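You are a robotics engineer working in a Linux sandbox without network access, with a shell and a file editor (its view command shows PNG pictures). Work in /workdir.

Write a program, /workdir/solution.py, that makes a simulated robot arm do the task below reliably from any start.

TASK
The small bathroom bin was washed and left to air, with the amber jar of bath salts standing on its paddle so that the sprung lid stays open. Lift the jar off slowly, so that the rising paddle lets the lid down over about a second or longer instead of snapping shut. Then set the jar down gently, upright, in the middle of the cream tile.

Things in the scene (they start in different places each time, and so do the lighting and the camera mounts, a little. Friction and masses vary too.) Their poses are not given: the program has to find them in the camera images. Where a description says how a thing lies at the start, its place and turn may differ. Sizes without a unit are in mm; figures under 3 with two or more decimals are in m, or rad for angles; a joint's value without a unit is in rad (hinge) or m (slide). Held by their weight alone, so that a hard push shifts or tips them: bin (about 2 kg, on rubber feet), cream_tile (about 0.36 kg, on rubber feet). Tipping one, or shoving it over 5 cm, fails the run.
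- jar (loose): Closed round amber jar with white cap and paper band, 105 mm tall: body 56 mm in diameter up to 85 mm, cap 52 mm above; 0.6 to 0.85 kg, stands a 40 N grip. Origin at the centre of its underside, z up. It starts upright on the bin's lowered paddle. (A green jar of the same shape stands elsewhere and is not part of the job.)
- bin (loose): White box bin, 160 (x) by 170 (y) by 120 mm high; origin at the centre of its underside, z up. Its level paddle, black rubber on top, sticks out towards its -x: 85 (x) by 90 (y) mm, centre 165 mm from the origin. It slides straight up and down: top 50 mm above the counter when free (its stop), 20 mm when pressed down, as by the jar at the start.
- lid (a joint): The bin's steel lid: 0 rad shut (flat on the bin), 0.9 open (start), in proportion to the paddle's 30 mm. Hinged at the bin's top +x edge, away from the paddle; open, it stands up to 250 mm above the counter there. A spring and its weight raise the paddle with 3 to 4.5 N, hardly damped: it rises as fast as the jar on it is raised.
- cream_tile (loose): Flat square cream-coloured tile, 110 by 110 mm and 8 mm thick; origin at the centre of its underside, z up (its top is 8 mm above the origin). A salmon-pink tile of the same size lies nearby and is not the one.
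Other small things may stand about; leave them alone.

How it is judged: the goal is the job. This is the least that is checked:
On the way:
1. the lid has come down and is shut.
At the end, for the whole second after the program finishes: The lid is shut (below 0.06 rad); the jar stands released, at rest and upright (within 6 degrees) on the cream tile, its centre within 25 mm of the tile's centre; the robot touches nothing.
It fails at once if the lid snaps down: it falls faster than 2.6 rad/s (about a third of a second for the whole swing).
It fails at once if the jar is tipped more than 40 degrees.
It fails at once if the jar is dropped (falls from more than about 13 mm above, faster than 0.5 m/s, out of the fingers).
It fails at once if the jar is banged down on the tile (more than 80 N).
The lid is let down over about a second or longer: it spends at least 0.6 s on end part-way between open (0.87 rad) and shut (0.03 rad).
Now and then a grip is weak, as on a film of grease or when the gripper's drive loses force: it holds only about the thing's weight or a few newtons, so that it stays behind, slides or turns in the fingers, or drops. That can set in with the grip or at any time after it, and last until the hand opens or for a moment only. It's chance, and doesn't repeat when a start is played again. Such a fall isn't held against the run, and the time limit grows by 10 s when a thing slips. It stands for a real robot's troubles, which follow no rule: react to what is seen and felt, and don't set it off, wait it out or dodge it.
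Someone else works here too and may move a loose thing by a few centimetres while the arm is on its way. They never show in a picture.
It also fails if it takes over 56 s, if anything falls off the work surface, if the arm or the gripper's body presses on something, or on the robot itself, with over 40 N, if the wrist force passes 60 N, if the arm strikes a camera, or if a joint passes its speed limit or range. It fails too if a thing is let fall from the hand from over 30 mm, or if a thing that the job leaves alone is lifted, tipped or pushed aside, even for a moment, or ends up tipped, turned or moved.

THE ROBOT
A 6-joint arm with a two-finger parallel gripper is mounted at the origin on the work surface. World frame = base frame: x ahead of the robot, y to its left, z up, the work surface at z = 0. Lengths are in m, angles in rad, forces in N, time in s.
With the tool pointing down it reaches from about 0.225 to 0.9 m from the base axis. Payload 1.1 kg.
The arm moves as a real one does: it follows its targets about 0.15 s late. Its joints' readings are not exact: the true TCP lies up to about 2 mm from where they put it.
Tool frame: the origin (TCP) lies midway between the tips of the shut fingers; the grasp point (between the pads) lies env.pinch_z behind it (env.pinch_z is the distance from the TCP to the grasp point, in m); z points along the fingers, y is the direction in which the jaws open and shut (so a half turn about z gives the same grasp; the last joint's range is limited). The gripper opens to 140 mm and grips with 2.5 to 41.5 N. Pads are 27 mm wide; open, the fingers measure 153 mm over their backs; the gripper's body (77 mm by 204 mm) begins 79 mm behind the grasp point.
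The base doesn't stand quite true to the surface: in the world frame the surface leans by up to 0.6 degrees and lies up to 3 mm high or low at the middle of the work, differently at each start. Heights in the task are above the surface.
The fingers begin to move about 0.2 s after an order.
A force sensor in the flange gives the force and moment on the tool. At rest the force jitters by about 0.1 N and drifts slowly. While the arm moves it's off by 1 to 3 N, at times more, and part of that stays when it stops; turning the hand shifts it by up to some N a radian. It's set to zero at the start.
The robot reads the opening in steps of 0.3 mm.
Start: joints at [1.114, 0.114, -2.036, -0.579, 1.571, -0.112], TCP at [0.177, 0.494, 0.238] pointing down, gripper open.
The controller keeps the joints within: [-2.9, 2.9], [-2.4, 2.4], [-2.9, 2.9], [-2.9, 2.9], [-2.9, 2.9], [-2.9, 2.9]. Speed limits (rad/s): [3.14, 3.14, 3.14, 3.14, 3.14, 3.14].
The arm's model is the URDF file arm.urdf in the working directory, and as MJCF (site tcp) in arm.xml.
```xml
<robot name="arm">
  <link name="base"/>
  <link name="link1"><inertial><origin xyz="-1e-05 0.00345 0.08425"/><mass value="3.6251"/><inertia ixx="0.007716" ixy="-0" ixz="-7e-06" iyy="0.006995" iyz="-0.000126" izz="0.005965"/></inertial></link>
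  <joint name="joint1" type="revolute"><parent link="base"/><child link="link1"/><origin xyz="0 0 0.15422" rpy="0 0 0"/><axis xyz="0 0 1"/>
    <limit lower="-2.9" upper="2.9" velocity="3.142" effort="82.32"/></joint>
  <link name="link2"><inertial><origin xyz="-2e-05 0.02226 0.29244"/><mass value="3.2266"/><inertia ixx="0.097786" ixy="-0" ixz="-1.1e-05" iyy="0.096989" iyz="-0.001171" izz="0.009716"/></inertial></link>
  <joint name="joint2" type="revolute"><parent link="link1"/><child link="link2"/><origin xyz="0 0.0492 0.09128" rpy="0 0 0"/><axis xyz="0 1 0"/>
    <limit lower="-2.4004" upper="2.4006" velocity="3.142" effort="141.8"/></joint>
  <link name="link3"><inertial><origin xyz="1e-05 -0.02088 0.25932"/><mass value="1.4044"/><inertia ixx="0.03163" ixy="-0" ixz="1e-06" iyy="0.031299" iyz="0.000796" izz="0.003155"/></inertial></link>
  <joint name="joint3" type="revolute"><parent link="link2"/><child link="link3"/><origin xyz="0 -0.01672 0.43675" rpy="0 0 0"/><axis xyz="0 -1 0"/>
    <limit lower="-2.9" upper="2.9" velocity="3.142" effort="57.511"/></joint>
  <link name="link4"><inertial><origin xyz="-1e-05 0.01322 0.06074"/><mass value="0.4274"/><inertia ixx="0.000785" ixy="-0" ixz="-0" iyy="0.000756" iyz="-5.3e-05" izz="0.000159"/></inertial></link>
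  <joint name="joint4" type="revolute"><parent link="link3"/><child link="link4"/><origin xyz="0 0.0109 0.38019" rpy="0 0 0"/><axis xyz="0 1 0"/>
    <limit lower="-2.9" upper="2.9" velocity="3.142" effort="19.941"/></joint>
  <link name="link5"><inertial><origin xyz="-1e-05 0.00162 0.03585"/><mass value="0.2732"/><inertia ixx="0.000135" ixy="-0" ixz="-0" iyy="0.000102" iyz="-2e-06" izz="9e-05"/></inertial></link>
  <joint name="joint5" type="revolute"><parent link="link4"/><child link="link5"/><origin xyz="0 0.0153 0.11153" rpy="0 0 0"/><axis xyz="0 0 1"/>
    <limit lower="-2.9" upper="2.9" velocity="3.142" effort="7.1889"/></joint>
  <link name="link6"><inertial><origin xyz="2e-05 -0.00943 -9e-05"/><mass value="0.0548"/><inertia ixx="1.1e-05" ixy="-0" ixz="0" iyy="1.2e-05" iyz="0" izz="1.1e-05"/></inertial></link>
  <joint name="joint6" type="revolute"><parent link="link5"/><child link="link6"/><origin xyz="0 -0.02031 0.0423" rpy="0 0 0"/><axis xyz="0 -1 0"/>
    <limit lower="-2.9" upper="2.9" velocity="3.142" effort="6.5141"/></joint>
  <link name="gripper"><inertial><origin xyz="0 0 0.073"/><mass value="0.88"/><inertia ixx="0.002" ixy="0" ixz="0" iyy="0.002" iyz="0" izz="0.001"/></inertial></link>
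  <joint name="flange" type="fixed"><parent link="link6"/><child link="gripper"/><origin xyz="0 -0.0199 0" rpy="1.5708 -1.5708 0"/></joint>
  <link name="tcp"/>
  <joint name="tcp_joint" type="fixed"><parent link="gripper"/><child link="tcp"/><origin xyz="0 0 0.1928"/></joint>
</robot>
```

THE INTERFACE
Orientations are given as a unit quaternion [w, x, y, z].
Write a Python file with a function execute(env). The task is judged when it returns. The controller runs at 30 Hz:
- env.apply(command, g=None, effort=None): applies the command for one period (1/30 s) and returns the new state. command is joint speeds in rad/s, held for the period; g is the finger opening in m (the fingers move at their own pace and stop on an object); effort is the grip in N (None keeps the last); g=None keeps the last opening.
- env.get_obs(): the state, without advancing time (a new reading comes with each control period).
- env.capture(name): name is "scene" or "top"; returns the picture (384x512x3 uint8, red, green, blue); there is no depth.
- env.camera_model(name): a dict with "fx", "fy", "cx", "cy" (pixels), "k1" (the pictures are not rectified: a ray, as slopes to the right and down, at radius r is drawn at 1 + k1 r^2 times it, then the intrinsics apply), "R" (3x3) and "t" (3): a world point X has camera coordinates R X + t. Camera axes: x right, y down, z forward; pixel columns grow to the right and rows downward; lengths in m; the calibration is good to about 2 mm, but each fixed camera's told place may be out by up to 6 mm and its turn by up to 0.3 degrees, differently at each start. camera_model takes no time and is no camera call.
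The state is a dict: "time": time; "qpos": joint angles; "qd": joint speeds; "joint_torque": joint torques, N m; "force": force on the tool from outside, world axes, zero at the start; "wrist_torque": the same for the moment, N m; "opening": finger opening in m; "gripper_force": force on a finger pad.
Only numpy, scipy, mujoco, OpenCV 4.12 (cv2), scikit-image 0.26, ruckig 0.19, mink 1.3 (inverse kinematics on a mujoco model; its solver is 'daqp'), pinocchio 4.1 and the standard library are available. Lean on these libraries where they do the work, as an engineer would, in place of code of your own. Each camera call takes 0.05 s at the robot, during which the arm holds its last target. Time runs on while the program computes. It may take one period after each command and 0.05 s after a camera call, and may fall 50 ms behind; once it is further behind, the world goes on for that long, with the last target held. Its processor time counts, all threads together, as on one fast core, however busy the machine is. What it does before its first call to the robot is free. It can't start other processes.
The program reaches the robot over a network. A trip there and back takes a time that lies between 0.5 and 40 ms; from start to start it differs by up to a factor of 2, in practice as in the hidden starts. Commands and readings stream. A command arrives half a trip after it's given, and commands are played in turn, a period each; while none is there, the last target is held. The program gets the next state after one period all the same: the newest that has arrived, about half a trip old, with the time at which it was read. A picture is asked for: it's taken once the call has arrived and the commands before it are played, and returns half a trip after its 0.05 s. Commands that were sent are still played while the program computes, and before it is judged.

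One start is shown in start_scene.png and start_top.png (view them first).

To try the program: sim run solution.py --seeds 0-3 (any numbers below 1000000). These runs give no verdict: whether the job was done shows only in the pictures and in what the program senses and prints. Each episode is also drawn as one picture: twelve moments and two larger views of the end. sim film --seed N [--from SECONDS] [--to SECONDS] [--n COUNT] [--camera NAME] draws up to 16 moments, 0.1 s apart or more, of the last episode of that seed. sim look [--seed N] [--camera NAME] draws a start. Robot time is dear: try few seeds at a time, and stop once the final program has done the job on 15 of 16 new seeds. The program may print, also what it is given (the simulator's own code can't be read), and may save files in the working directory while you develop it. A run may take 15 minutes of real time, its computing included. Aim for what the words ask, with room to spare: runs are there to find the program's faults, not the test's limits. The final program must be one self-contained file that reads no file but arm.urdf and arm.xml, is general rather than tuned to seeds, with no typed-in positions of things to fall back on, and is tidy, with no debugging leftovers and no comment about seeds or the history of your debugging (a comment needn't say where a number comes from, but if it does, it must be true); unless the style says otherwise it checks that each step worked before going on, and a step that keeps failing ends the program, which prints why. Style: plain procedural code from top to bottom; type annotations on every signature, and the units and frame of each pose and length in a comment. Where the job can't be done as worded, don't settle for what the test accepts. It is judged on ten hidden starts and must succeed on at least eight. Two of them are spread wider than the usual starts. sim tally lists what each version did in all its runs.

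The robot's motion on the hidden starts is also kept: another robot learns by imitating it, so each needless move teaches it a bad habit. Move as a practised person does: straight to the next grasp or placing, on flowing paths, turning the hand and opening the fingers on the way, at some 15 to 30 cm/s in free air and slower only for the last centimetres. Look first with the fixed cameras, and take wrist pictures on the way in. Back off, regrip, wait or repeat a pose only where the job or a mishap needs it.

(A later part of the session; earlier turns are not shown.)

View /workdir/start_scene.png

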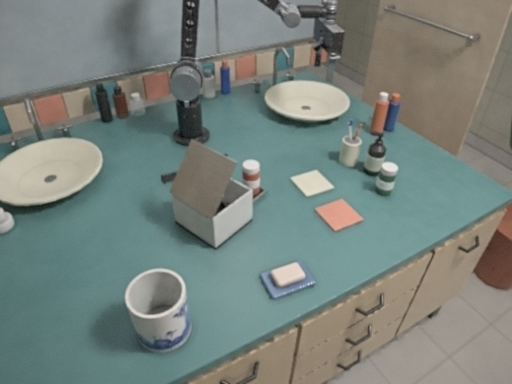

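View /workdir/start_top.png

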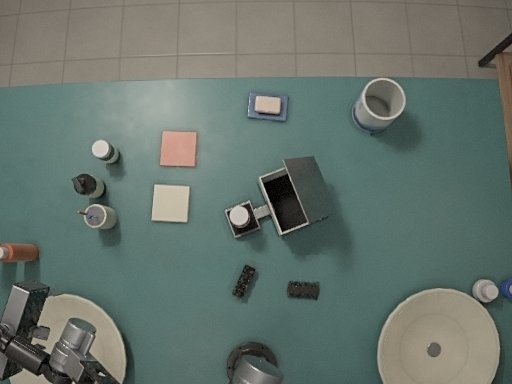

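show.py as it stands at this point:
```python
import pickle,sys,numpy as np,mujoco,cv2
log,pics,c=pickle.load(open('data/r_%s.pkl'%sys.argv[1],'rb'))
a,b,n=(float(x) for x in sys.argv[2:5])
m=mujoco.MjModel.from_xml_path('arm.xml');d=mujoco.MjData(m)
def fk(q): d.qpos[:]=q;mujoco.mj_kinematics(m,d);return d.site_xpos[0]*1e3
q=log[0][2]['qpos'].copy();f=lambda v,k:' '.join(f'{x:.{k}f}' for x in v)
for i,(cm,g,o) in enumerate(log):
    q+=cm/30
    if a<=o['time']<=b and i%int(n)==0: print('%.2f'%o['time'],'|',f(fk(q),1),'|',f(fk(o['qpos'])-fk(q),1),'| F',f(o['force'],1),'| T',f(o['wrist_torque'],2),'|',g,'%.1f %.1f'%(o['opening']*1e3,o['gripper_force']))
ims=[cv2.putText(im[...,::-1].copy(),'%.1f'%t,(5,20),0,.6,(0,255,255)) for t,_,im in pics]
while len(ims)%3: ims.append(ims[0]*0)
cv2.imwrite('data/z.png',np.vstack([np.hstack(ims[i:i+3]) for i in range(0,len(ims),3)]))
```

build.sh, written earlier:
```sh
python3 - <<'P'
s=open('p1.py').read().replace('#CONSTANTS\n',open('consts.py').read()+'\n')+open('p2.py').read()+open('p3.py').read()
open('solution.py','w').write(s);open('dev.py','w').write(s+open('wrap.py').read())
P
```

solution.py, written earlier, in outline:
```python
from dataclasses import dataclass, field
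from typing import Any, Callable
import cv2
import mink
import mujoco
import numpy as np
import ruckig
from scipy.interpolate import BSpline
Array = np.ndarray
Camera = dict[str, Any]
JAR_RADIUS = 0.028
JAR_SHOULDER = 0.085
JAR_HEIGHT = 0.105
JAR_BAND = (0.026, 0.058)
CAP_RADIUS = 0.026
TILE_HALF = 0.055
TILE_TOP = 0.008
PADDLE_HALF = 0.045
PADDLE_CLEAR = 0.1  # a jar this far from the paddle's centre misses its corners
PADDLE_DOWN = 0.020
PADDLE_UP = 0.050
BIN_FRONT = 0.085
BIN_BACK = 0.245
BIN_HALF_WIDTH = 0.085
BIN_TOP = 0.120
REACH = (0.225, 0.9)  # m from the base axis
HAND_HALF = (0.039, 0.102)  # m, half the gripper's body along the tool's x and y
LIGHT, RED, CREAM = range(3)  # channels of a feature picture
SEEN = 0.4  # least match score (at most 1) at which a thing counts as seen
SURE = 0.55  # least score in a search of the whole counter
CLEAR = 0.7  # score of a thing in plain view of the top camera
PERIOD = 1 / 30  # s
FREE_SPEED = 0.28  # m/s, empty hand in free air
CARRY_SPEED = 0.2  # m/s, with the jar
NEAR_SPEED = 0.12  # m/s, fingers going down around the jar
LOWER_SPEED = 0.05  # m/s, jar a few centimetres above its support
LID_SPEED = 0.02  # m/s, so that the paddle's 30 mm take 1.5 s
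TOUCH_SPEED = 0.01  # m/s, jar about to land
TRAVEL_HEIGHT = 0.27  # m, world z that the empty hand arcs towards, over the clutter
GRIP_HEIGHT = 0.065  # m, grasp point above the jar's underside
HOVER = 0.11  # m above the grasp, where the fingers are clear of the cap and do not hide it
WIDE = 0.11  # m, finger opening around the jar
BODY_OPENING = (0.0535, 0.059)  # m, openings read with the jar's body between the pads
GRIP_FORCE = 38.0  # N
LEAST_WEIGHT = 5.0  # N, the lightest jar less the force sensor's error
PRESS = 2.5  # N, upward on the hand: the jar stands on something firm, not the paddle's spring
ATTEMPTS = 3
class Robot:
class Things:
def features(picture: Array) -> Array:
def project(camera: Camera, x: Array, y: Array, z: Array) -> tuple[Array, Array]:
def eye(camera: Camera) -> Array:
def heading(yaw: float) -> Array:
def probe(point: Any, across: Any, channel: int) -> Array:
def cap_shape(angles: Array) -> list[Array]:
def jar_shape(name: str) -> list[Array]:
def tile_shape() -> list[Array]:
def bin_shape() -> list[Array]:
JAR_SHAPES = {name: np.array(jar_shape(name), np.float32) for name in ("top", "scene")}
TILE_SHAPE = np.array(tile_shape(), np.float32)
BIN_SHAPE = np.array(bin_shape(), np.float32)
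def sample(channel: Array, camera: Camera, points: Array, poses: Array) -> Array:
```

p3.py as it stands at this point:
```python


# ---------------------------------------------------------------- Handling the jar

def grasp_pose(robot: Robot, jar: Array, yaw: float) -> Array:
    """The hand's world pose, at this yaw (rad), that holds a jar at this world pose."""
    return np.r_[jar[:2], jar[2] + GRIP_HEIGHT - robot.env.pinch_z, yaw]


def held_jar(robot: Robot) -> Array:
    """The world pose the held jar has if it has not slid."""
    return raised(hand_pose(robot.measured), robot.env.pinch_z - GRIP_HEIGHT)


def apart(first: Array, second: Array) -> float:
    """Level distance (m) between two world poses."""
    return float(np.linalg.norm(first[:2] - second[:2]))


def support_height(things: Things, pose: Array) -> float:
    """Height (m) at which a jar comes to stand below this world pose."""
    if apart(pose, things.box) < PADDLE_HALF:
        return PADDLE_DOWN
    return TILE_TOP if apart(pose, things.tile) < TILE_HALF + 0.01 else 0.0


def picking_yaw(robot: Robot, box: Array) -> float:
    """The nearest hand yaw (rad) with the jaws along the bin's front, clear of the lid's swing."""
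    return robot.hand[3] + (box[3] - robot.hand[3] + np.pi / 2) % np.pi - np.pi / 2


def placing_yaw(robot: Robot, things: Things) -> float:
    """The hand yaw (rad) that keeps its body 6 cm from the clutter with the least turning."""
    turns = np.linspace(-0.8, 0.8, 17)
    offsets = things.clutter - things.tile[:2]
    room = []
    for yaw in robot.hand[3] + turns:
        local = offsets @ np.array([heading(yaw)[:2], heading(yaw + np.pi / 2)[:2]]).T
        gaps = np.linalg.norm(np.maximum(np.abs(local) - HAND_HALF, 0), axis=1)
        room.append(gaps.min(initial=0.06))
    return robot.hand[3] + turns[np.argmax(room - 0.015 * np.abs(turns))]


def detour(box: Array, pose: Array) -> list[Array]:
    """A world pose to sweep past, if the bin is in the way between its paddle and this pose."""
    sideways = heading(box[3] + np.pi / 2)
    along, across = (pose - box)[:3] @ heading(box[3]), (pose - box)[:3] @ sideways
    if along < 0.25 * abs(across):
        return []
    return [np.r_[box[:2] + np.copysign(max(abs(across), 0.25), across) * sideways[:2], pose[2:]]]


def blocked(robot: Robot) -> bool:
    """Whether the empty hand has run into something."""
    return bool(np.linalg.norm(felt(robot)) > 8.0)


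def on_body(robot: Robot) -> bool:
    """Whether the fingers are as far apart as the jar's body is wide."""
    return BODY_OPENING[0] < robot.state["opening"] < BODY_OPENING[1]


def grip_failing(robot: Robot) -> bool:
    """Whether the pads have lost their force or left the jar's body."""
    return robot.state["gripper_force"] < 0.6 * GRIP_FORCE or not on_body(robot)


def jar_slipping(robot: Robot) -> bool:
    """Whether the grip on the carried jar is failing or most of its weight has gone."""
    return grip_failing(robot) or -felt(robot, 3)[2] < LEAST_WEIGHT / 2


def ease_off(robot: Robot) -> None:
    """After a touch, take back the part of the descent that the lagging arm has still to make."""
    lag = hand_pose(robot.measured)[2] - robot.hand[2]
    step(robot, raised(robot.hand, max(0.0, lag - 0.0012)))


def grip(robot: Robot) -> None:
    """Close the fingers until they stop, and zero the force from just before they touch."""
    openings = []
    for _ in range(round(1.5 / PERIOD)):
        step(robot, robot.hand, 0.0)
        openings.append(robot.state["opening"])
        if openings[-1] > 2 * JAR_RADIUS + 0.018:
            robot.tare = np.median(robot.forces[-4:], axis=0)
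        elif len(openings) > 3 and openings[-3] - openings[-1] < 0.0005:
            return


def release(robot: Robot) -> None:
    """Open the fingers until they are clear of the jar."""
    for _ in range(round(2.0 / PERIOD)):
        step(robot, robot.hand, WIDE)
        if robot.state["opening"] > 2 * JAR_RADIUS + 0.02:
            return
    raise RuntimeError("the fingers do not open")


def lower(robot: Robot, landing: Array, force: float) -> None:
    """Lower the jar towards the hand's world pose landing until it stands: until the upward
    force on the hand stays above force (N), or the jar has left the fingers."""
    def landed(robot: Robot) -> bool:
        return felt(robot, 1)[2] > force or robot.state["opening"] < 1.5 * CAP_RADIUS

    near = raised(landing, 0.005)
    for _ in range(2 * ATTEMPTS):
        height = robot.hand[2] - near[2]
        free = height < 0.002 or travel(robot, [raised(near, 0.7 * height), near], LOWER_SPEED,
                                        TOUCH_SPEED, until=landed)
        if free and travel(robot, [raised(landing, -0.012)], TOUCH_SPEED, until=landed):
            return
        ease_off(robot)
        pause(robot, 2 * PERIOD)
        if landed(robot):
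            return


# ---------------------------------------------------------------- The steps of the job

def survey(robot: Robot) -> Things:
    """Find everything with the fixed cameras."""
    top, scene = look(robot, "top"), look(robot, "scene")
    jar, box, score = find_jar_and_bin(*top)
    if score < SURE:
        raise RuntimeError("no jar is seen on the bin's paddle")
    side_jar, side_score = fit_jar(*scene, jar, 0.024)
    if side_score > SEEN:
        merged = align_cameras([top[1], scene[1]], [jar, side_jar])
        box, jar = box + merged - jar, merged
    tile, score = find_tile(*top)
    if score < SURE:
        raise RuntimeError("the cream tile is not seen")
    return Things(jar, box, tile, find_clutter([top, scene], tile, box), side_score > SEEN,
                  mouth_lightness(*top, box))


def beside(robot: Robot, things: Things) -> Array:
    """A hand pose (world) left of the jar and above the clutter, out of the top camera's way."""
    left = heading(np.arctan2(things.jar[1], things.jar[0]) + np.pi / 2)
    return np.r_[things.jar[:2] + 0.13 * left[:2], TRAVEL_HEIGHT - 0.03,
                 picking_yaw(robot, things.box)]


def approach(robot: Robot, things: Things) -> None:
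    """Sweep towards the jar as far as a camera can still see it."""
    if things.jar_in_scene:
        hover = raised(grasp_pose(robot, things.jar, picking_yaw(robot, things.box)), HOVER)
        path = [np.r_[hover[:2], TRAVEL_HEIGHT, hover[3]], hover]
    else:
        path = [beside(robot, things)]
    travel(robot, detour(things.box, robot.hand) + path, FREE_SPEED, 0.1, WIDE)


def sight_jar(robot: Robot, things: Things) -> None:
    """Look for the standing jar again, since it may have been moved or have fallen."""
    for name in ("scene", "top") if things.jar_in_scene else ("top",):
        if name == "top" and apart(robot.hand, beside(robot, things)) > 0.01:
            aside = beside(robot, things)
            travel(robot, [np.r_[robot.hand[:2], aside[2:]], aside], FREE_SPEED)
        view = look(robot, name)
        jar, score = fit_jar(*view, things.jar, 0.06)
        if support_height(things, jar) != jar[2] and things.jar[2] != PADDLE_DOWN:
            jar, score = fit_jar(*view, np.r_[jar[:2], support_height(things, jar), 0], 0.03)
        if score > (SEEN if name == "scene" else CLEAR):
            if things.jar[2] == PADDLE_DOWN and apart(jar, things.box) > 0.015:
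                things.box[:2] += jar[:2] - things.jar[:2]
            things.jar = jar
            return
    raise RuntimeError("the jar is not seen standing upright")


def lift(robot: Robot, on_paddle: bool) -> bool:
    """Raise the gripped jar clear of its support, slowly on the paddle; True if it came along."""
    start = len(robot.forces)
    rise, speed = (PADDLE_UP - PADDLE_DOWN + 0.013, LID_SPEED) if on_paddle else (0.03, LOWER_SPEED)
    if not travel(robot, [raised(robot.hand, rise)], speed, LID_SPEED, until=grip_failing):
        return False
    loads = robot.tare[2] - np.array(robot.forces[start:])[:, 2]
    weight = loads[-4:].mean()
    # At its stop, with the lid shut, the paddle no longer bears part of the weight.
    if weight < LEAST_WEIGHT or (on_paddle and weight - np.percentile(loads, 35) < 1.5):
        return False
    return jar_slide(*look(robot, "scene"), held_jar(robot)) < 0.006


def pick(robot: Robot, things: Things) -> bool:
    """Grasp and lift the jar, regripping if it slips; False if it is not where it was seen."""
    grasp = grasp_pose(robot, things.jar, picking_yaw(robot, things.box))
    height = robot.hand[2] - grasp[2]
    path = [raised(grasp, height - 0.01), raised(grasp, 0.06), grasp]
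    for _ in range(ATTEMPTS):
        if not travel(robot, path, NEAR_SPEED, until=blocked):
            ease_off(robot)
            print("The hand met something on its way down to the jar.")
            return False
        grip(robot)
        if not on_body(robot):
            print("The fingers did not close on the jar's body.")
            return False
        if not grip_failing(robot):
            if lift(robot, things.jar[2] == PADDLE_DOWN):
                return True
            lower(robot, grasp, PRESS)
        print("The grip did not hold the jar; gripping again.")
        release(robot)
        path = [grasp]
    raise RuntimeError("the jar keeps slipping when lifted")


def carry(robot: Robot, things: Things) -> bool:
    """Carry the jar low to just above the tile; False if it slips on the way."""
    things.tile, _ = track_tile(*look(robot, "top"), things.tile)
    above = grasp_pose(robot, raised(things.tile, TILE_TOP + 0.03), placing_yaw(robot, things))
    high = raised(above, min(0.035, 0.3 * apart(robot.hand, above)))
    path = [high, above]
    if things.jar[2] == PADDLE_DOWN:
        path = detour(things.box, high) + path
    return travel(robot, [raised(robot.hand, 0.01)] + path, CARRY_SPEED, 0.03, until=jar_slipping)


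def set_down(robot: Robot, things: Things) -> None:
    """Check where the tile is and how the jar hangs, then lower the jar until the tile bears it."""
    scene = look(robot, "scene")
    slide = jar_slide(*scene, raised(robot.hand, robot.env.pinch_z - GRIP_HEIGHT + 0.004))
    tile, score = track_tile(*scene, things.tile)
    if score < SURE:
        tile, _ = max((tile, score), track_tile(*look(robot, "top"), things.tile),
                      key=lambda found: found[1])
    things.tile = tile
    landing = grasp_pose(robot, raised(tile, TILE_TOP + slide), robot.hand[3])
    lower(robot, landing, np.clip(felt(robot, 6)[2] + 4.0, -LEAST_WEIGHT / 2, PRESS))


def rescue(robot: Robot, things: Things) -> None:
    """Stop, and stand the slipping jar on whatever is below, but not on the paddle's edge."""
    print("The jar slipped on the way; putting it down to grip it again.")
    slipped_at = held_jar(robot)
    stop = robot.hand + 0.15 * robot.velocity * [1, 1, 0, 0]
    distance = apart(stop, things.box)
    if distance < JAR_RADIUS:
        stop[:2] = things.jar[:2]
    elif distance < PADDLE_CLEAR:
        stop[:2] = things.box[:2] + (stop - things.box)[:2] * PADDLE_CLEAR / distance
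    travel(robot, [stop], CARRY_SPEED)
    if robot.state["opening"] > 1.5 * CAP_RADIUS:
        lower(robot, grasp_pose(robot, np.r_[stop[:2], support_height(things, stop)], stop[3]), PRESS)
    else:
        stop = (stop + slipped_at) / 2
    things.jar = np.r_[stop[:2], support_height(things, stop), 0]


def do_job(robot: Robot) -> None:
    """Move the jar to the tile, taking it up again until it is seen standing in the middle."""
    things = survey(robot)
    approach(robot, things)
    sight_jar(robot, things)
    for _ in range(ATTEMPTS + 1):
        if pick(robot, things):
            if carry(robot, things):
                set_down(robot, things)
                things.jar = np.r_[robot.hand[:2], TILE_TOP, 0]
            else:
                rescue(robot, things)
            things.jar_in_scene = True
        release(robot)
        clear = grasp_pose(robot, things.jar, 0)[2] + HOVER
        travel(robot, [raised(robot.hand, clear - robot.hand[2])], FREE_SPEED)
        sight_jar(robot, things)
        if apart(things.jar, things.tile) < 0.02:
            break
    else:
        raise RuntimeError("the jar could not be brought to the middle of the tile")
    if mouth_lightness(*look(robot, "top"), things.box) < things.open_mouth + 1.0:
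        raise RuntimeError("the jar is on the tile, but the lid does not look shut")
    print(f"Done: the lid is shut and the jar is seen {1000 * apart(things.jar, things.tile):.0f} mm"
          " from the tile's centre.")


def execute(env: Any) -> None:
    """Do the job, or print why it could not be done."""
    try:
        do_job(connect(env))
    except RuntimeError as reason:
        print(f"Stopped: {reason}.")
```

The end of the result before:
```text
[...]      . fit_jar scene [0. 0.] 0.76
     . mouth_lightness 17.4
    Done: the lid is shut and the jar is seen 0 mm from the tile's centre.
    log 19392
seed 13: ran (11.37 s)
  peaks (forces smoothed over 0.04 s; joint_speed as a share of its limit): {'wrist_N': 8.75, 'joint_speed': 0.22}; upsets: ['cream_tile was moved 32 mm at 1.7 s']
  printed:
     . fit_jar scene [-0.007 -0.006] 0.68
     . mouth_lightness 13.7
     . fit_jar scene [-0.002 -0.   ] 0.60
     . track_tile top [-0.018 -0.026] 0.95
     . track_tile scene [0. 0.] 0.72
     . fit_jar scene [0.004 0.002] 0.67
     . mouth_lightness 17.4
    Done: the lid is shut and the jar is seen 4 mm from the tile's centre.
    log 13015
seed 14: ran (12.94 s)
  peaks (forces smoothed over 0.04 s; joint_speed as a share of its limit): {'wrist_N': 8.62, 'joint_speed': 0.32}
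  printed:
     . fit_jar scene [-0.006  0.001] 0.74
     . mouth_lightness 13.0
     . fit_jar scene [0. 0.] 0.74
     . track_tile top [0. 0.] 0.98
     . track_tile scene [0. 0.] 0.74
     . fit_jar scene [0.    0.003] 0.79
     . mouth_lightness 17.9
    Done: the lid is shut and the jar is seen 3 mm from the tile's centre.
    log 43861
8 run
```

```bash
cd /workdir; python3 - <<'E'
s=open('p3.py').read()
s=s.replace("""        if score > (SEEN if name == "scene" else CLEAR):
""","""        bonus = 0.1 if apart(jar, things.jar) < 0.01 else 0.0  # for being where it is expected
        if score + bonus > (SEEN if name == "scene" else CLEAR):
""")
s=s.replace("""        sight_jar(robot, things)
        if apart(things.jar, things.tile) < 0.02:""","""        sight_jar(robot, things)
        sight_tile(robot, things, look(robot, "scene"))
        if apart(things.jar, things.tile) < 0.018:""")
s=s.replace("""    tile, score = track_tile(*scene, things.tile)
    if score < SURE:
        tile, _ = max((tile, score), track_tile(*look(robot, "top"), things.tile),
                      key=lambda found: found[1])
    things.tile = tile
    landing = grasp_pose(robot, raised(tile,""","""    sight_tile(robot, things, scene)
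    landing = grasp_pose(robot, raised(things.tile,""")
s=s.replace('''def lift(robot''','''def sight_tile(robot: Robot, things: Things, scene: tuple[Array, Camera]) -> None:
    """Find the tile again in this scene view, or from the top if too much of it is hidden."""
    found = [track_tile(*scene, things.tile)]
    if found[0][1] < SURE:
        found.append(track_tile(*look(robot, "top"), things.tile))
    things.tile = max(found, key=lambda sighting: sighting[1])[0]


def lift(robot''')
open('p3.py','w').write(s)
E
sh build.sh
cat > inj.sh <<'E'
# name  start-after-grip(s)  duration  effort  hide-force  seed
cp dev.py inj_$1.py; cat >> inj_$1.py <<P
_ap=_E.apply
def _a(s,c,g=None,effort=None):
    if not hasattr(s,'t0') and s.log and s.log[-1][2]['gripper_force']>20: s.t0=s.t;s.done=False
    weak=hasattr(s,'t0') and not s.done and $2<=s.t-s.t0<$2+$3
    if weak and g: s.done=True;weak=False
    o=_ap(s,c,g,$4 if weak else effort)
    if $5 and o['gripper_force']>0: o=dict(o,gripper_force=38.)
    return o
_E.apply=_a
P
echo == $1; sim run inj_$1.py --seeds $6 | grep -v -e mouth -e '^1 run'
E
sh inj.sh A 0 99 2.5 1 1; sh inj.sh C 3.2 99 2.5 1 6; sh inj.sh D 3.2 0.15 2.5 1 3
```

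```text
== A
seed 1: ran (16.88 s)
  peaks (forces smoothed over 0.04 s; joint_speed as a share of its limit): {'wrist_N': 7.0, 'joint_speed': 0.26}
  printed:
     . fit_jar scene [ 0.01  -0.008] 0.56
     . fit_jar scene [-0.     0.001] 0.48
     . track_tile top [0. 0.] 0.98
    The jar slipped on the way; putting it down to grip it again.
     . fit_jar scene [-0.012 -0.024] 0.44
     . track_tile scene [0. 0.] 0.50
     . track_tile top [0. 0.] 0.59
     . track_tile top [0. 0.] 0.78
     . track_tile scene [0. 0.] 0.63
     . fit_jar scene [0.    0.003] 0.62
     . track_tile scene [0. 0.] 0.71
    Done: the lid is shut and the jar is seen 3 mm from the tile's centre.
    log 40301
seed 1 drawn, picture: /workdir/pics/film_30_1.png
== C
seed 6: ran (11.79 s)
  peaks (forces smoothed over 0.04 s; joint_speed as a share of its limit): {'wrist_N': 8.58, 'joint_speed': 0.27}
  printed:
     . fit_jar scene [-0.008  0.001] 0.75
     . fit_jar scene [0. 0.] 0.75
     . track_tile top [0. 0.] 0.99
    The jar slipped on the way; putting it down to grip it again.
     . fit_jar scene [0.049 0.062] 0.08
     . fit_jar scene [ 0.009 -0.006] 0.08
     . fit_jar top [0.012 0.027] 0.37
     . fit_jar top [-0.002 -0.001] 0.38
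    Stopped: the jar is not seen standing upright.
    log 44333
seed 6 drawn, picture: /workdir/pics/film_31_6.png
== D
seed 3: ran (18.02 s)
  peaks (forces smoothed over 0.04 s; joint_speed as a share of its limit): {'wrist_N': 26.91, 'joint_speed': 0.31}; upsets: ['cream_tile was moved 25 mm at 1.0 s']
  printed:
     . fit_jar scene [0.003 0.001] 0.70
     . fit_jar scene [0. 0.] 0.69
     . track_tile top [-0.012  0.021] 0.97
    The jar slipped on the way; putting it down to grip it again.
     . fit_jar scene [0.006 0.   ] 0.66
     . track_tile scene [0. 0.] 0.61
     . track_tile top [0. 0.] 0.69
     . track_tile scene [0. 0.] 0.62
     . fit_jar scene [0.002 0.001] 0.75
     . track_tile scene [0. 0.] 0.66
    Done: the lid is shut and the jar is seen 2 mm from the tile's centre.
    log 61231
seed 3 drawn, picture: /workdir/pics/film_32_3.png
```

```bash
cd /workdir; python3 show.py 40301 4.2 8.6 3; echo; python3 show.py 61231 7.4 9.8 2; echo; python3 show.py 44333 7.4 8.8 1; sim film --seed 6 --from 7.6 --to 8.8 --n 12
```

View /workdir/pics/film_31_6.png

```text
4.28 | 616.2 86.9 73.5 | 1.1 0.0 1.1 | F 2.1 3.1 -0.0 | T 0.02 -0.01 -0.03 | 0.0 61.4 0.0
4.38 | 616.2 86.9 73.5 | 1.3 0.1 1.2 | F 3.3 3.5 0.3 | T 0.06 -0.11 -0.02 | 0.0 55.7 2.5
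4.48 | 616.2 86.9 74.4 | 1.3 0.1 0.3 | F 2.8 3.2 0.3 | T 0.02 -0.10 -0.02 | None 55.7 2.5
4.58 | 616.2 86.9 76.4 | 1.2 0.1 -1.7 | F 3.4 3.2 0.5 | T 0.04 -0.20 -0.01 | None 55.7 2.5
4.68 | 616.2 86.9 78.4 | 0.2 0.0 -3.5 | F 3.2 3.1 -2.7 | T 0.03 -0.14 -0.02 | None 55.7 2.5
4.78 | 616.2 86.9 80.4 | -0.1 0.0 -3.7 | F 3.4 3.1 -2.2 | T 0.04 -0.22 -0.03 | None 55.7 2.5
4.88 | 616.2 86.9 82.4 | -0.2 0.0 -3.4 | F 3.0 2.7 -2.2 | T 0.03 -0.12 -0.03 | None 55.7 2.5
4.98 | 616.2 86.9 84.4 | -0.2 0.0 -3.1 | F 1.6 2.1 -1.9 | T 0.03 0.06 -0.04 | None 55.7 2.5
5.08 | 616.2 86.9 86.4 | -0.1 0.0 -3.0 | F 1.1 3.5 -2.4 | T 0.02 0.19 -0.04 | None 55.7 2.5
5.18 | 616.2 86.9 88.4 | -0.0 0.0 -2.9 | F 1.3 3.2 -1.9 | T 0.02 0.24 -0.04 | None 55.7 2.5
5.28 | 616.2 86.9 90.4 | 0.3 0.1 -2.7 | F 1.1 3.0 -3.0 | T 0.01 0.26 -0.05 | None 55.7 2.5
5.38 | 616.2 86.9 92.4 | 0.5 0.1 -2.5 | F 1.1 2.7 -2.8 | T 0.02 0.26 -0.04 | None 55.7 2.5
5.48 | 616.2 86.9 94.4 | 0.6 0.1 -2.4 | F 1.3 3.2 -2.8 | T 0.01 0.26 -0.04 | None 55.7 2.5
5.58 | 616.2 86.9 96.4 | 0.7 0.1 -2.3 | F 1.4 3.1 -2.8 | T 0.01 0.27 -0.04 | None 55.7 2.5
5.68 | 616.2 86.9 98.4 | 0.7 0.1 -2.3 | F 1.2 3.1 -3.2 | T 0.02 0.27 -0.03 | None 55.7 2.5
5.78 | 616.2 86.9 100.5 | 0.7 0.1 -2.3 | F 1.6 3.0 -3.3 | T 0.02 0.27 -0.04 | None 55.7 2.5
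5.88 | 616.2 86.9 102.5 | 0.8 0.1 -2.2 | F 1.2 3.1 -3.4 | T 0.02 0.25 -0.04 | None 55.7 2.5
5.98 | 616.2 86.9 104.5 | 0.8 0.1 -2.2 | F 0.5 2.6 -3.4 | T 0.02 0.23 -0.02 | None 55.7 2.5
6.08 | 616.2 86.9 106.5 | 0.8 0.1 -2.2 | F 2.2 2.7 -3.1 | T 0.02 0.21 -0.04 | None 55.7 2.5
6.18 | 616.2 86.9 108.5 | 0.6 0.1 -2.5 | F 2.0 2.8 -5.0 | T -0.01 0.05 -0.02 | None 55.4 2.5
6.28 | 616.2 86.9 110.5 | 0.6 0.0 -2.5 | F 2.0 2.9 -5.3 | T -0.01 0.06 -0.01 | None 55.4 2.5
6.38 | 616.2 86.9 112.5 | 0.7 0.0 -2.4 | F 1.7 2.9 -5.3 | T -0.02 0.06 -0.03 | None 55.4 2.5
6.48 | 616.2 86.9 114.5 | 0.8 0.0 -2.3 | F 2.6 2.7 -5.5 | T -0.01 0.05 -0.03 | None 55.4 2.5
6.58 | 616.2 86.9 116.5 | 0.8 0.0 -2.2 | F 2.2 2.9 -4.8 | T -0.00 0.04 -0.03 | None 55.4 2.5
6.79 | 615.4 88.2 118.9 | 1.7 -1.3 -1.7 | F 2.5 2.9 -5.3 | T 0.01 0.02 -0.02 | None 55.4 2.5
6.89 | 611.3 94.8 121.9 | 5.2 -7.2 -3.1 | F 2.5 1.7 -5.6 | T -0.10 0.00 -0.03 | None 55.4 2.5
6.99 | 603.5 107.6 124.1 | 11.2 -15.3 -2.0 | F 3.3 1.4 -4.9 | T -0.16 -0.11 -0.03 | None 55.4 2.5
7.09 | 593.3 124.1 125.5 | 14.8 -21.2 -0.8 | F 3.0 2.1 -4.6 | T -0.13 -0.13 -0.03 | None 55.4 2.5
7.19 | 582.9 141.1 126.2 | 15.0 -22.8 -0.3 | F 2.1 2.9 -5.4 | T -0.04 -0.05 -0.04 | None 55.4 2.5
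7.29 | 572.4 158.0 126.5 | 14.8 -22.6 0.2 | F 2.6 1.2 -5.3 | T 0.07 -0.01 -0.02 | None 55.4 2.5
7.39 | 562.0 175.0 126.4 | 14.9 -22.3 0.8 | F 1.5 2.1 -3.7 | T 0.14 0.01 -0.03 | None 54.2 2.1
7.49 | 553.4 189.1 126.1 | 13.4 -19.3 1.4 | F 3.0 2.4 -3.5 | T 0.04 -0.08 -0.02 | None 51.4 2.5
7.59 | 546.7 199.9 126.1 | 10.6 -15.3 1.0 | F 0.8 2.6 -2.0 | T 0.01 0.12 -0.04 | None 45.9 0.0
7.69 | 543.4 205.2 126.1 | 8.2 -8.6 2.6 | F 1.9 2.3 0.3 | T 0.05 0.01 -0.04 | None 8.6 0.0
7.79 | 542.9 206.1 126.1 | 4.0 -2.4 2.2 | F 1.5 2.6 0.9 | T 0.04 0.03 -0.04 | None 1.1 0.0
7.89 | 542.9 206.1 126.1 | 1.9 -0.1 1.5 | F 2.4 2.9 -0.2 | T 0.03 0.01 -0.04 | 0.11 0.6 0.0
7.99 | 542.9 206.1 126.1 | 1.4 0.1 1.2 | F 2.7 2.7 0.6 | T 0.01 -0.00 -0.04 | 0.11 0.6 0.0
8.09 | 542.9 206.1 126.1 | 1.3 0.0 1.1 | F 2.5 2.6 0.5 | T 0.01 -0.00 -0.03 | 0.11 14.1 0.0
8.19 | 542.9 206.1 126.1 | 1.2 -0.0 1.0 | F 2.5 3.0 0.2 | T 0.01 -0.00 -0.04 | 0.11 34.7 0.0
8.29 | 542.9 206.1 126.1 | 1.1 -0.0 1.0 | F 2.4 2.9 0.4 | T 0.02 -0.01 -0.03 | 0.11 56.3 0.0
8.39 | 542.9 206.1 126.1 | 1.1 -0.0 0.9 | F 2.6 2.5 0.4 | T 0.01 -0.00 -0.04 | 0.11 78.1 0.0
8.49 | 542.9 206.1 127.1 | 1.0 0.1 -0.0 | F 2.7 2.9 0.1 | T 0.01 -0.00 -0.03 | None 99.9 0.0
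8.59 | 542.9 206.1 133.3 | 0.8 0.2 -6.1 | F 2.7 3.1 0.0 | T 0.03 -0.03 -0.04 | None 108.8 0.0

7.42 | 473.4 132.0 126.3 | 11.4 -24.9 0.3 | F -1.1 1.2 -7.5 | T -0.02 0.01 0.01 | None 55.1 38.0
7.49 | 468.3 144.3 126.4 | 11.4 -24.9 0.5 | F -0.3 0.1 -6.5 | T -0.02 0.02 0.02 | None 55.1 38.0
7.56 | 463.1 156.6 126.5 | 11.8 -24.8 1.1 | F -0.3 -0.6 -5.6 | T -0.03 0.04 0.01 | None 55.4 2.5
7.62 | 457.9 168.9 126.5 | 12.0 -24.8 1.4 | F -0.7 0.7 -5.4 | T 0.00 0.01 0.01 | None 55.1 2.2
7.69 | 453.4 179.7 126.5 | 10.2 -23.5 0.4 | F -3.8 -1.4 -7.4 | T -0.17 0.32 0.00 | None 50.5 38.0
7.76 | 449.6 188.7 126.5 | 8.7 -20.5 0.2 | F -2.3 0.5 -7.1 | T 0.09 0.06 0.01 | None 50.5 38.0
7.83 | 446.5 196.0 126.5 | 7.7 -17.1 0.6 | F -1.9 -0.5 -6.5 | T 0.08 0.04 0.01 | None 50.5 38.0
7.89 | 444.6 200.6 126.5 | 6.0 -12.5 0.8 | F -2.0 0.2 -5.6 | T 0.07 0.06 0.02 | None 50.5 38.0
7.96 | 443.8 202.5 126.5 | 3.8 -7.3 0.9 | F -2.1 1.2 -6.6 | T 0.15 0.09 0.01 | None 50.5 38.0
8.03 | 443.7 202.8 126.5 | 2.0 -3.0 1.0 | F -2.1 1.2 -6.2 | T 0.12 0.07 0.02 | None 50.5 38.0
8.09 | 443.7 202.8 126.2 | 1.1 -0.8 1.3 | F -1.4 0.8 -6.9 | T 0.07 0.06 0.02 | None 50.5 38.0
8.16 | 443.7 202.8 124.2 | 0.9 -0.0 3.4 | F -1.8 0.2 -7.4 | T -0.00 0.07 0.01 | None 50.5 38.0
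8.22 | 443.7 202.8 120.9 | 1.3 0.1 6.3 | F -1.5 0.2 -6.8 | T -0.02 0.02 0.00 | None 50.5 38.0
8.29 | 443.7 202.8 117.6 | 1.6 0.2 7.9 | F -1.5 0.6 -6.0 | T -0.02 -0.01 0.01 | None 50.5 38.0
8.36 | 443.7 202.8 114.2 | 1.4 0.1 8.1 | F -0.9 0.4 -6.5 | T -0.01 0.01 0.01 | None 50.5 38.0
8.43 | 443.7 202.8 110.8 | 1.0 0.0 7.7 | F -1.4 -0.5 -6.7 | T -0.01 0.04 0.00 | None 50.5 38.0
8.49 | 443.7 202.8 107.5 | 0.8 -0.0 7.3 | F -1.3 0.2 -7.3 | T -0.01 0.04 0.02 | None 50.5 38.0
8.56 | 443.7 202.8 104.1 | 0.8 -0.0 7.3 | F -0.6 0.5 -7.3 | T -0.01 0.02 0.01 | None 50.5 38.0
8.62 | 443.7 202.8 100.7 | 0.9 -0.0 7.3 | F -1.2 0.6 -6.8 | T -0.01 0.02 0.02 | None 50.5 38.0
8.69 | 443.7 202.8 97.4 | 1.0 0.0 7.4 | F -1.3 0.8 -6.6 | T -0.01 0.03 0.01 | None 50.5 38.0
8.76 | 443.7 202.8 94.0 | 1.0 0.1 7.4 | F -1.5 0.8 -7.0 | T -0.00 0.01 0.01 | None 50.5 38.0
8.82 | 443.7 202.8 90.6 | 1.0 0.2 7.5 | F -2.1 0.6 -7.2 | T -0.01 0.03 0.01 | None 50.5 38.0
8.89 | 443.7 202.8 87.2 | 1.0 0.3 7.5 | F -3.9 -0.9 0.4 | T -0.12 0.47 -0.00 | None 50.5 38.0
8.96 | 443.7 202.8 93.3 | 3.8 1.2 1.2 | F -9.0 -2.6 27.5 | T -1.13 3.16 0.00 | None 50.5 38.0
9.03 | 443.7 202.8 93.3 | 4.9 1.6 1.2 | F -6.7 -1.6 17.5 | T -0.82 2.18 0.01 | None 50.5 38.0
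9.09 | 443.7 202.8 93.3 | 4.1 1.3 1.5 | F 0.5 1.3 -1.3 | T 0.15 -0.39 0.01 | 0.11 50.5 38.0
9.16 | 443.7 202.8 93.3 | 3.3 1.1 1.5 | F -0.1 0.7 -1.3 | T 0.08 -0.23 0.01 | 0.11 50.5 38.0
9.22 | 443.7 202.8 93.3 | 2.9 0.9 1.5 | F 0.0 1.0 -1.2 | T 0.10 -0.28 0.01 | 0.11 50.5 38.0
9.29 | 443.7 202.8 93.3 | 2.4 0.8 1.3 | F -1.8 0.3 0.0 | T 0.01 0.04 0.01 | 0.11 58.0 0.0
9.36 | 443.7 202.8 93.3 | 1.9 0.6 1.0 | F -1.7 0.4 -0.2 | T -0.00 0.03 0.01 | 0.11 70.6 0.0
9.43 | 443.7 202.8 93.4 | 1.5 0.5 0.8 | F -1.8 0.5 -0.2 | T 0.01 0.03 0.01 | None 84.7 0.0
9.49 | 443.7 202.8 94.3 | 1.3 0.5 -0.2 | F -1.5 0.3 -0.4 | T 0.00 0.04 0.02 | None 99.0 0.0
9.56 | 443.7 202.8 97.8 | 1.1 0.4 -3.5 | F -1.2 -0.1 0.1 | T 0.01 0.02 0.01 | None 107.3 0.0
9.62 | 443.7 202.8 104.2 | 0.3 0.2 -9.1 | F -1.2 0.6 -0.4 | T 0.01 0.02 0.01 | None 109.3 0.0
9.69 | 443.7 202.8 113.7 | -0.7 -0.1 -15.8 | F -1.6 -0.2 -0.7 | T -0.00 0.04 0.02 | None 109.9 0.0
9.76 | 443.7 202.8 125.4 | -0.8 -0.2 -21.1 | F -1.3 0.7 -0.3 | T 0.00 0.03 0.01 | None 109.9 0.0

7.42 | 523.9 10.9 126.3 | -14.5 -22.3 1.2 | F -2.0 1.6 -7.2 | T 0.01 0.10 -0.02 | None 55.4 37.9
7.46 | 527.7 16.2 126.4 | -14.6 -22.2 1.3 | F -2.5 -0.3 -8.2 | T 0.00 0.11 -0.05 | None 55.4 37.9
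7.49 | 531.6 21.6 126.4 | -14.6 -22.2 1.4 | F -1.4 -0.5 -8.9 | T -0.00 0.09 -0.05 | None 55.4 37.9
7.53 | 535.5 26.9 126.5 | -14.6 -22.2 1.4 | F -2.5 -0.8 -9.3 | T 0.01 0.09 -0.05 | None 55.4 37.9
7.56 | 539.4 32.3 126.5 | -14.7 -22.1 1.5 | F -2.9 -1.4 -9.2 | T 0.00 0.09 -0.04 | None 55.4 37.9
7.59 | 543.3 37.6 126.5 | -14.7 -22.1 1.6 | F -3.7 -0.8 -7.5 | T 0.00 0.09 -0.04 | None 55.4 37.9
7.62 | 547.1 42.9 126.5 | -14.7 -22.1 1.6 | F -1.4 0.2 -9.2 | T -0.00 0.08 -0.04 | None 55.4 37.9
7.66 | 551.0 48.3 126.4 | -14.4 -22.0 2.1 | F -2.0 0.9 -4.4 | T 0.01 0.15 -0.04 | None 56.0 2.5
7.69 | 554.9 53.6 126.2 | -13.9 -22.0 2.8 | F -1.3 0.7 -4.5 | T 0.01 0.07 -0.03 | None 56.0 2.5
7.72 | 558.8 59.0 126.0 | -13.5 -22.0 3.4 | F -2.0 -0.1 -3.3 | T 0.01 0.07 -0.03 | None 55.7 2.5
7.76 | 562.7 64.3 125.7 | -13.2 -22.0 4.0 | F 0.1 -0.8 -2.8 | T -0.03 -0.15 -0.03 | None 51.4 2.3
7.79 | 565.6 68.3 125.7 | -11.9 -20.6 4.2 | F -2.5 0.1 0.7 | T 0.01 0.09 -0.05 | None 45.3 0.0
7.83 | 568.4 72.3 125.7 | -10.3 -19.2 4.8 | F -2.4 0.5 -0.3 | T 0.04 0.06 -0.04 | None 30.7 0.0
7.86 | 571.2 76.1 125.7 | -8.8 -17.9 5.2 | F -1.5 0.8 0.2 | T 0.04 0.05 -0.04 | None 16.6 0.0
7.89 | 573.7 79.5 125.7 | -7.7 -16.5 5.4 | F -2.8 0.7 1.4 | T 0.03 0.05 -0.04 | None 8.3 0.0
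7.92 | 575.8 82.4 125.7 | -6.6 -14.9 5.4 | F -1.2 0.2 0.2 | T 0.02 0.05 -0.04 | None 4.0 0.0
7.96 | 577.5 84.7 125.7 | -5.4 -13.1 5.3 | F -1.5 -0.2 0.2 | T 0.05 0.05 -0.04 | None 2.0 0.0
7.99 | 578.8 86.4 125.7 | -4.2 -11.0 4.9 | F -2.1 0.5 -0.6 | T 0.04 0.05 -0.05 | None 1.1 0.0
8.03 | 579.5 87.5 125.7 | -3.0 -8.7 4.5 | F -2.1 0.5 -0.4 | T 0.05 0.06 -0.05 | None 0.6 0.0
8.06 | 579.9 88.1 125.7 | -1.8 -6.5 4.0 | F -1.6 0.3 -0.7 | T 0.04 0.06 -0.05 | None 0.6 0.0
8.09 | 580.1 88.3 125.7 | -0.7 -4.4 3.5 | F -1.8 -0.0 -0.0 | T 0.05 0.03 -0.03 | None 0.6 0.0
8.12 | 580.1 88.3 125.7 | 0.2 -2.8 3.0 | F -2.2 0.4 0.3 | T 0.03 0.05 -0.05 | None 0.6 0.0
8.16 | 580.1 88.3 125.7 | 0.7 -1.6 2.6 | F -2.2 0.7 0.4 | T 0.04 0.06 -0.05 | 0.11 0.6 0.0
8.19 | 580.1 88.3 125.7 | 1.0 -0.9 2.3 | F -2.1 0.4 0.4 | T 0.02 0.06 -0.04 | 0.11 0.6 0.0
8.22 | 580.1 88.3 125.7 | 1.2 -0.5 2.0 | F -1.8 0.6 -0.0 | T 0.01 0.06 -0.04 | 0.11 0.6 0.0
8.26 | 580.1 88.3 125.7 | 1.2 -0.3 1.9 | F -1.6 0.3 -0.4 | T 0.03 0.06 -0.03 | 0.11 0.6 0.0
8.29 | 580.1 88.3 125.7 | 1.2 -0.2 1.8 | F -2.1 0.2 -0.2 | T 0.01 0.06 -0.03 | 0.11 0.6 0.0
8.32 | 580.1 88.3 125.7 | 1.1 -0.2 1.7 | F -2.0 0.2 0.3 | T 0.02 0.06 -0.04 | 0.11 0.6 0.0
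8.36 | 580.1 88.3 125.7 | 1.1 -0.2 1.6 | F -2.3 0.3 0.1 | T 0.01 0.07 -0.03 | 0.11 2.9 0.0
8.39 | 580.1 88.3 125.7 | 1.1 -0.2 1.6 | F -2.1 0.4 -0.1 | T 0.01 0.07 -0.04 | 0.11 7.7 0.0
8.43 | 580.1 88.3 125.7 | 1.1 -0.2 1.6 | F -2.3 0.8 0.1 | T 0.01 0.07 -0.04 | 0.11 14.1 0.0
8.46 | 580.1 88.3 125.7 | 1.1 -0.2 1.5 | F -2.1 0.3 0.3 | T 0.00 0.07 -0.04 | 0.11 20.7 0.0
8.49 | 580.1 88.3 125.7 | 1.0 -0.2 1.5 | F -1.9 0.4 0.1 | T 0.01 0.06 -0.04 | 0.11 27.6 0.0
8.53 | 580.1 88.3 125.7 | 1.0 -0.2 1.4 | F -2.2 0.6 0.0 | T 0.01 0.07 -0.04 | 0.11 34.7 0.0
8.56 | 580.1 88.3 125.7 | 1.0 -0.2 1.3 | F -1.9 0.6 0.2 | T 0.01 0.07 -0.04 | 0.11 41.9 0.0
8.59 | 580.1 88.3 125.7 | 1.0 -0.2 1.3 | F -2.1 0.3 0.4 | T 0.02 0.06 -0.04 | 0.11 49.1 0.0
8.62 | 580.1 88.3 125.7 | 1.0 -0.2 1.2 | F -2.1 0.3 0.3 | T 0.01 0.06 -0.04 | 0.11 56.3 0.0
8.66 | 580.1 88.3 125.7 | 1.0 -0.2 1.2 | F -2.2 0.4 0.3 | T 0.01 0.07 -0.03 | 0.11 63.7 0.0
8.69 | 580.1 88.3 125.7 | 1.0 -0.2 1.2 | F -2.2 0.5 0.5 | T 0.02 0.07 -0.03 | 0.11 70.9 0.0
8.72 | 580.1 88.3 125.7 | 1.0 -0.2 1.1 | F -1.9 0.4 0.1 | T 0.02 0.06 -0.04 | 0.11 78.1 0.0
8.76 | 580.1 88.3 125.7 | 1.0 -0.2 1.1 | F -2.1 0.4 0.4 | T 0.01 0.07 -0.03 | None 85.5 0.0
8.79 | 580.1 88.3 126.0 | 1.0 -0.2 0.8 | F -2.0 0.8 0.3 | T 0.02 0.07 -0.03 | None 92.7 0.0
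picture: /workdir/pics/part_0_6.png
```

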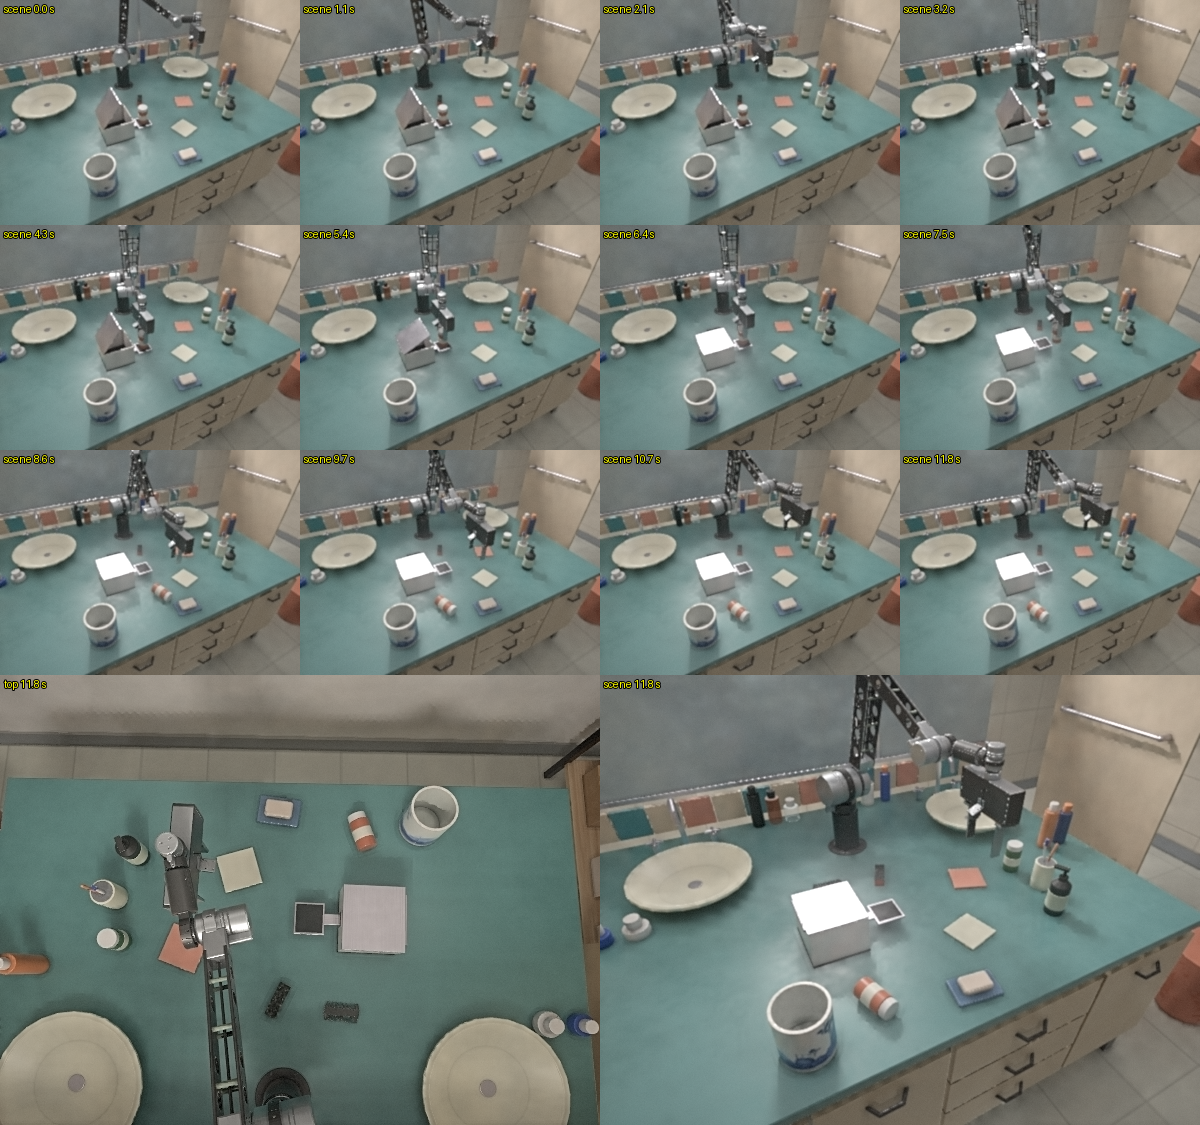

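```bash
cd /workdir; cat > t3.py <<'E'
from solution import *
import pickle,glob
m=mujoco.MjModel.from_xml_path('arm.xml')
for f in sorted(glob.glob('data/r_*.pkl')):
    log,pics,c=pickle.load(open(f,'rb'))
    if '39539' in f: continue
    for n in c:c[n]['name']=n
    top=(features(pics[0][2]),c['top']);sc=(features(pics[1][2]),c['scene'])
    j,b,_=find_jar_and_bin(*top);j=align_cameras([c['top'],c['scene']],[j,fit_jar(*sc,j,.024)[0]])
    T=np.array([o['time'] for _,_,o in log]);F=np.array([o['force'][2] for _,_,o in log]);O=np.array([o['opening'] for _,_,o in log])
    i0=np.argmax(O<.074);tare=np.median(F[i0-4:i0]);i1=np.searchsorted(T,pics[3][0])+1;i2=np.searchsorted(T,pics[5][0])
    L=tare-F;w=L[i1-4:i1].mean();h=raised(hand_pose(mink.Configuration(m,log[i1][2]['qpos'])),.0115-GRIP_HEIGHT)
    v=features(pics[3][2]);C=L[i1:i2]
    print(f[7:12],'w %.1f carry %.1f step %.1f dip2 %.1f dip3 %.1f'%(w,C.mean(),w-np.percentile(L[i0+5:i1],35),w-np.convolve(C,[.5,.5],'valid').min(),w-np.convolve(C,[1/3]*3,'valid').min()),'dO %.1f'%(np.ptp(O[i0+6:i2])*1e3),' '.join('%.2f'%fit_jar(v,c['scene'],raised(h,z),.003)[1] for z in np.arange(.006,-.02,-.003)),'|',' '.join('%.2f'%fit_jar(v,c['scene'],np.r_[j[:2],h[2]+z,0],0)[1] for z in np.arange(.006,-.02,-.003)))
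E
python3 t3.py
```

```text
13015 w 8.2 carry 7.4 step 4.0 dip2 2.3 dip3 2.2 dO 0.0 0.38 0.46 0.46 0.46 0.46 0.47 0.47 0.45 0.41 | 0.22 0.30 0.41 0.45 0.43 0.36 0.27 0.16 0.04
19392 w 6.6 carry 6.0 step 3.7 dip2 2.7 dip3 2.2 dO 0.0 0.59 0.64 0.65 0.65 0.66 0.66 0.66 0.64 0.57 | 0.31 0.41 0.52 0.62 0.65 0.62 0.53 0.38 0.18
28383 w 7.6 carry 7.5 step 3.5 dip2 1.8 dip3 1.7 dO 0.0 0.50 0.50 0.51 0.51 0.51 0.50 0.51 0.50 0.46 | 0.25 0.33 0.44 0.50 0.50 0.45 0.37 0.27 0.16
39870 w 8.5 carry 8.0 step 4.1 dip2 1.3 dip3 1.0 dO 0.0 0.43 0.43 0.44 0.44 0.44 0.44 0.45 0.44 0.39 | 0.16 0.25 0.36 0.41 0.39 0.33 0.23 0.12 0.00
40301 w 5.3 carry 2.1 step 2.5 dip2 6.2 dip3 6.1 dO 109.3 0.35 0.44 0.55 0.61 0.62 0.62 0.62 0.62 0.62 | 0.01 0.09 0.20 0.30 0.41 0.51 0.58 0.58 0.53
43861 w 8.5 carry 7.9 step 4.0 dip2 2.0 dip3 1.8 dO 0.0 0.68 0.70 0.70 0.70 0.71 0.71 0.71 0.68 0.61 | 0.30 0.44 0.60 0.67 0.68 0.64 0.54 0.42 0.24
44333 w 9.0 carry 3.1 step 4.3 dip2 9.6 dip3 9.4 dO 109.3 0.36 0.37 0.37 0.37 0.37 0.37 0.37 0.33 0.27 | 0.22 0.28 0.33 0.36 0.35 0.30 0.23 0.15 0.07
45576 w 6.7 carry 6.3 step 3.8 dip2 1.9 dip3 1.8 dO 0.0 0.19 0.19 0.19 0.20 0.20 0.20 0.19 0.17 0.11 | 0.11 0.15 0.17 0.16 0.12 0.07 0.01 -0.05 -0.11
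461.p w 7.6 carry 7.1 step 4.0 dip2 1.4 dip3 1.3 dO 0.0 0.29 0.30 0.30 0.30 0.30 0.30 0.27 0.22 0.15 | 0.26 0.29 0.29 0.25 0.19 0.12 0.04 -0.04 -0.10
53625 w 7.5 carry 7.1 step 4.0 dip2 3.1 dip3 2.8 dO 0.0 0.53 0.57 0.58 0.59 0.59 0.60 0.61 0.60 0.57 | 0.29 0.36 0.45 0.54 0.59 0.57 0.50 0.39 0.23
61231 w 7.0 carry 3.4 step 3.7 dip2 35.1 dip3 34.1 dO 59.4 0.67 0.67 0.67 0.67 0.67 0.68 0.67 0.64 0.58 | 0.43 0.55 0.64 0.67 0.65 0.58 0.47 0.32 0.13
66389 w 8.1 carry 7.8 step 3.9 dip2 1.5 dip3 1.3 dO 0.0 0.44 0.44 0.44 0.43 0.43 0.42 0.40 0.35 0.28 | 0.31 0.40 0.43 0.41 0.34 0.25 0.14 0.01 -0.08
79787 w 6.8 carry 6.9 step 3.8 dip2 0.9 dip3 0.9 dO 0.0 0.54 0.54 0.54 0.55 0.55 0.55 0.55 0.55 0.55 | 0.20 0.30 0.43 0.51 0.53 0.51 0.44 0.35 0.21
82634 w 6.6 carry 6.6 step 3.7 dip2 1.8 dip3 1.6 dO 0.0 0.54 0.54 0.55 0.55 0.55 0.55 0.54 0.49 0.43 | 0.38 0.48 0.54 0.54 0.50 0.43 0.35 0.24 0.07
```

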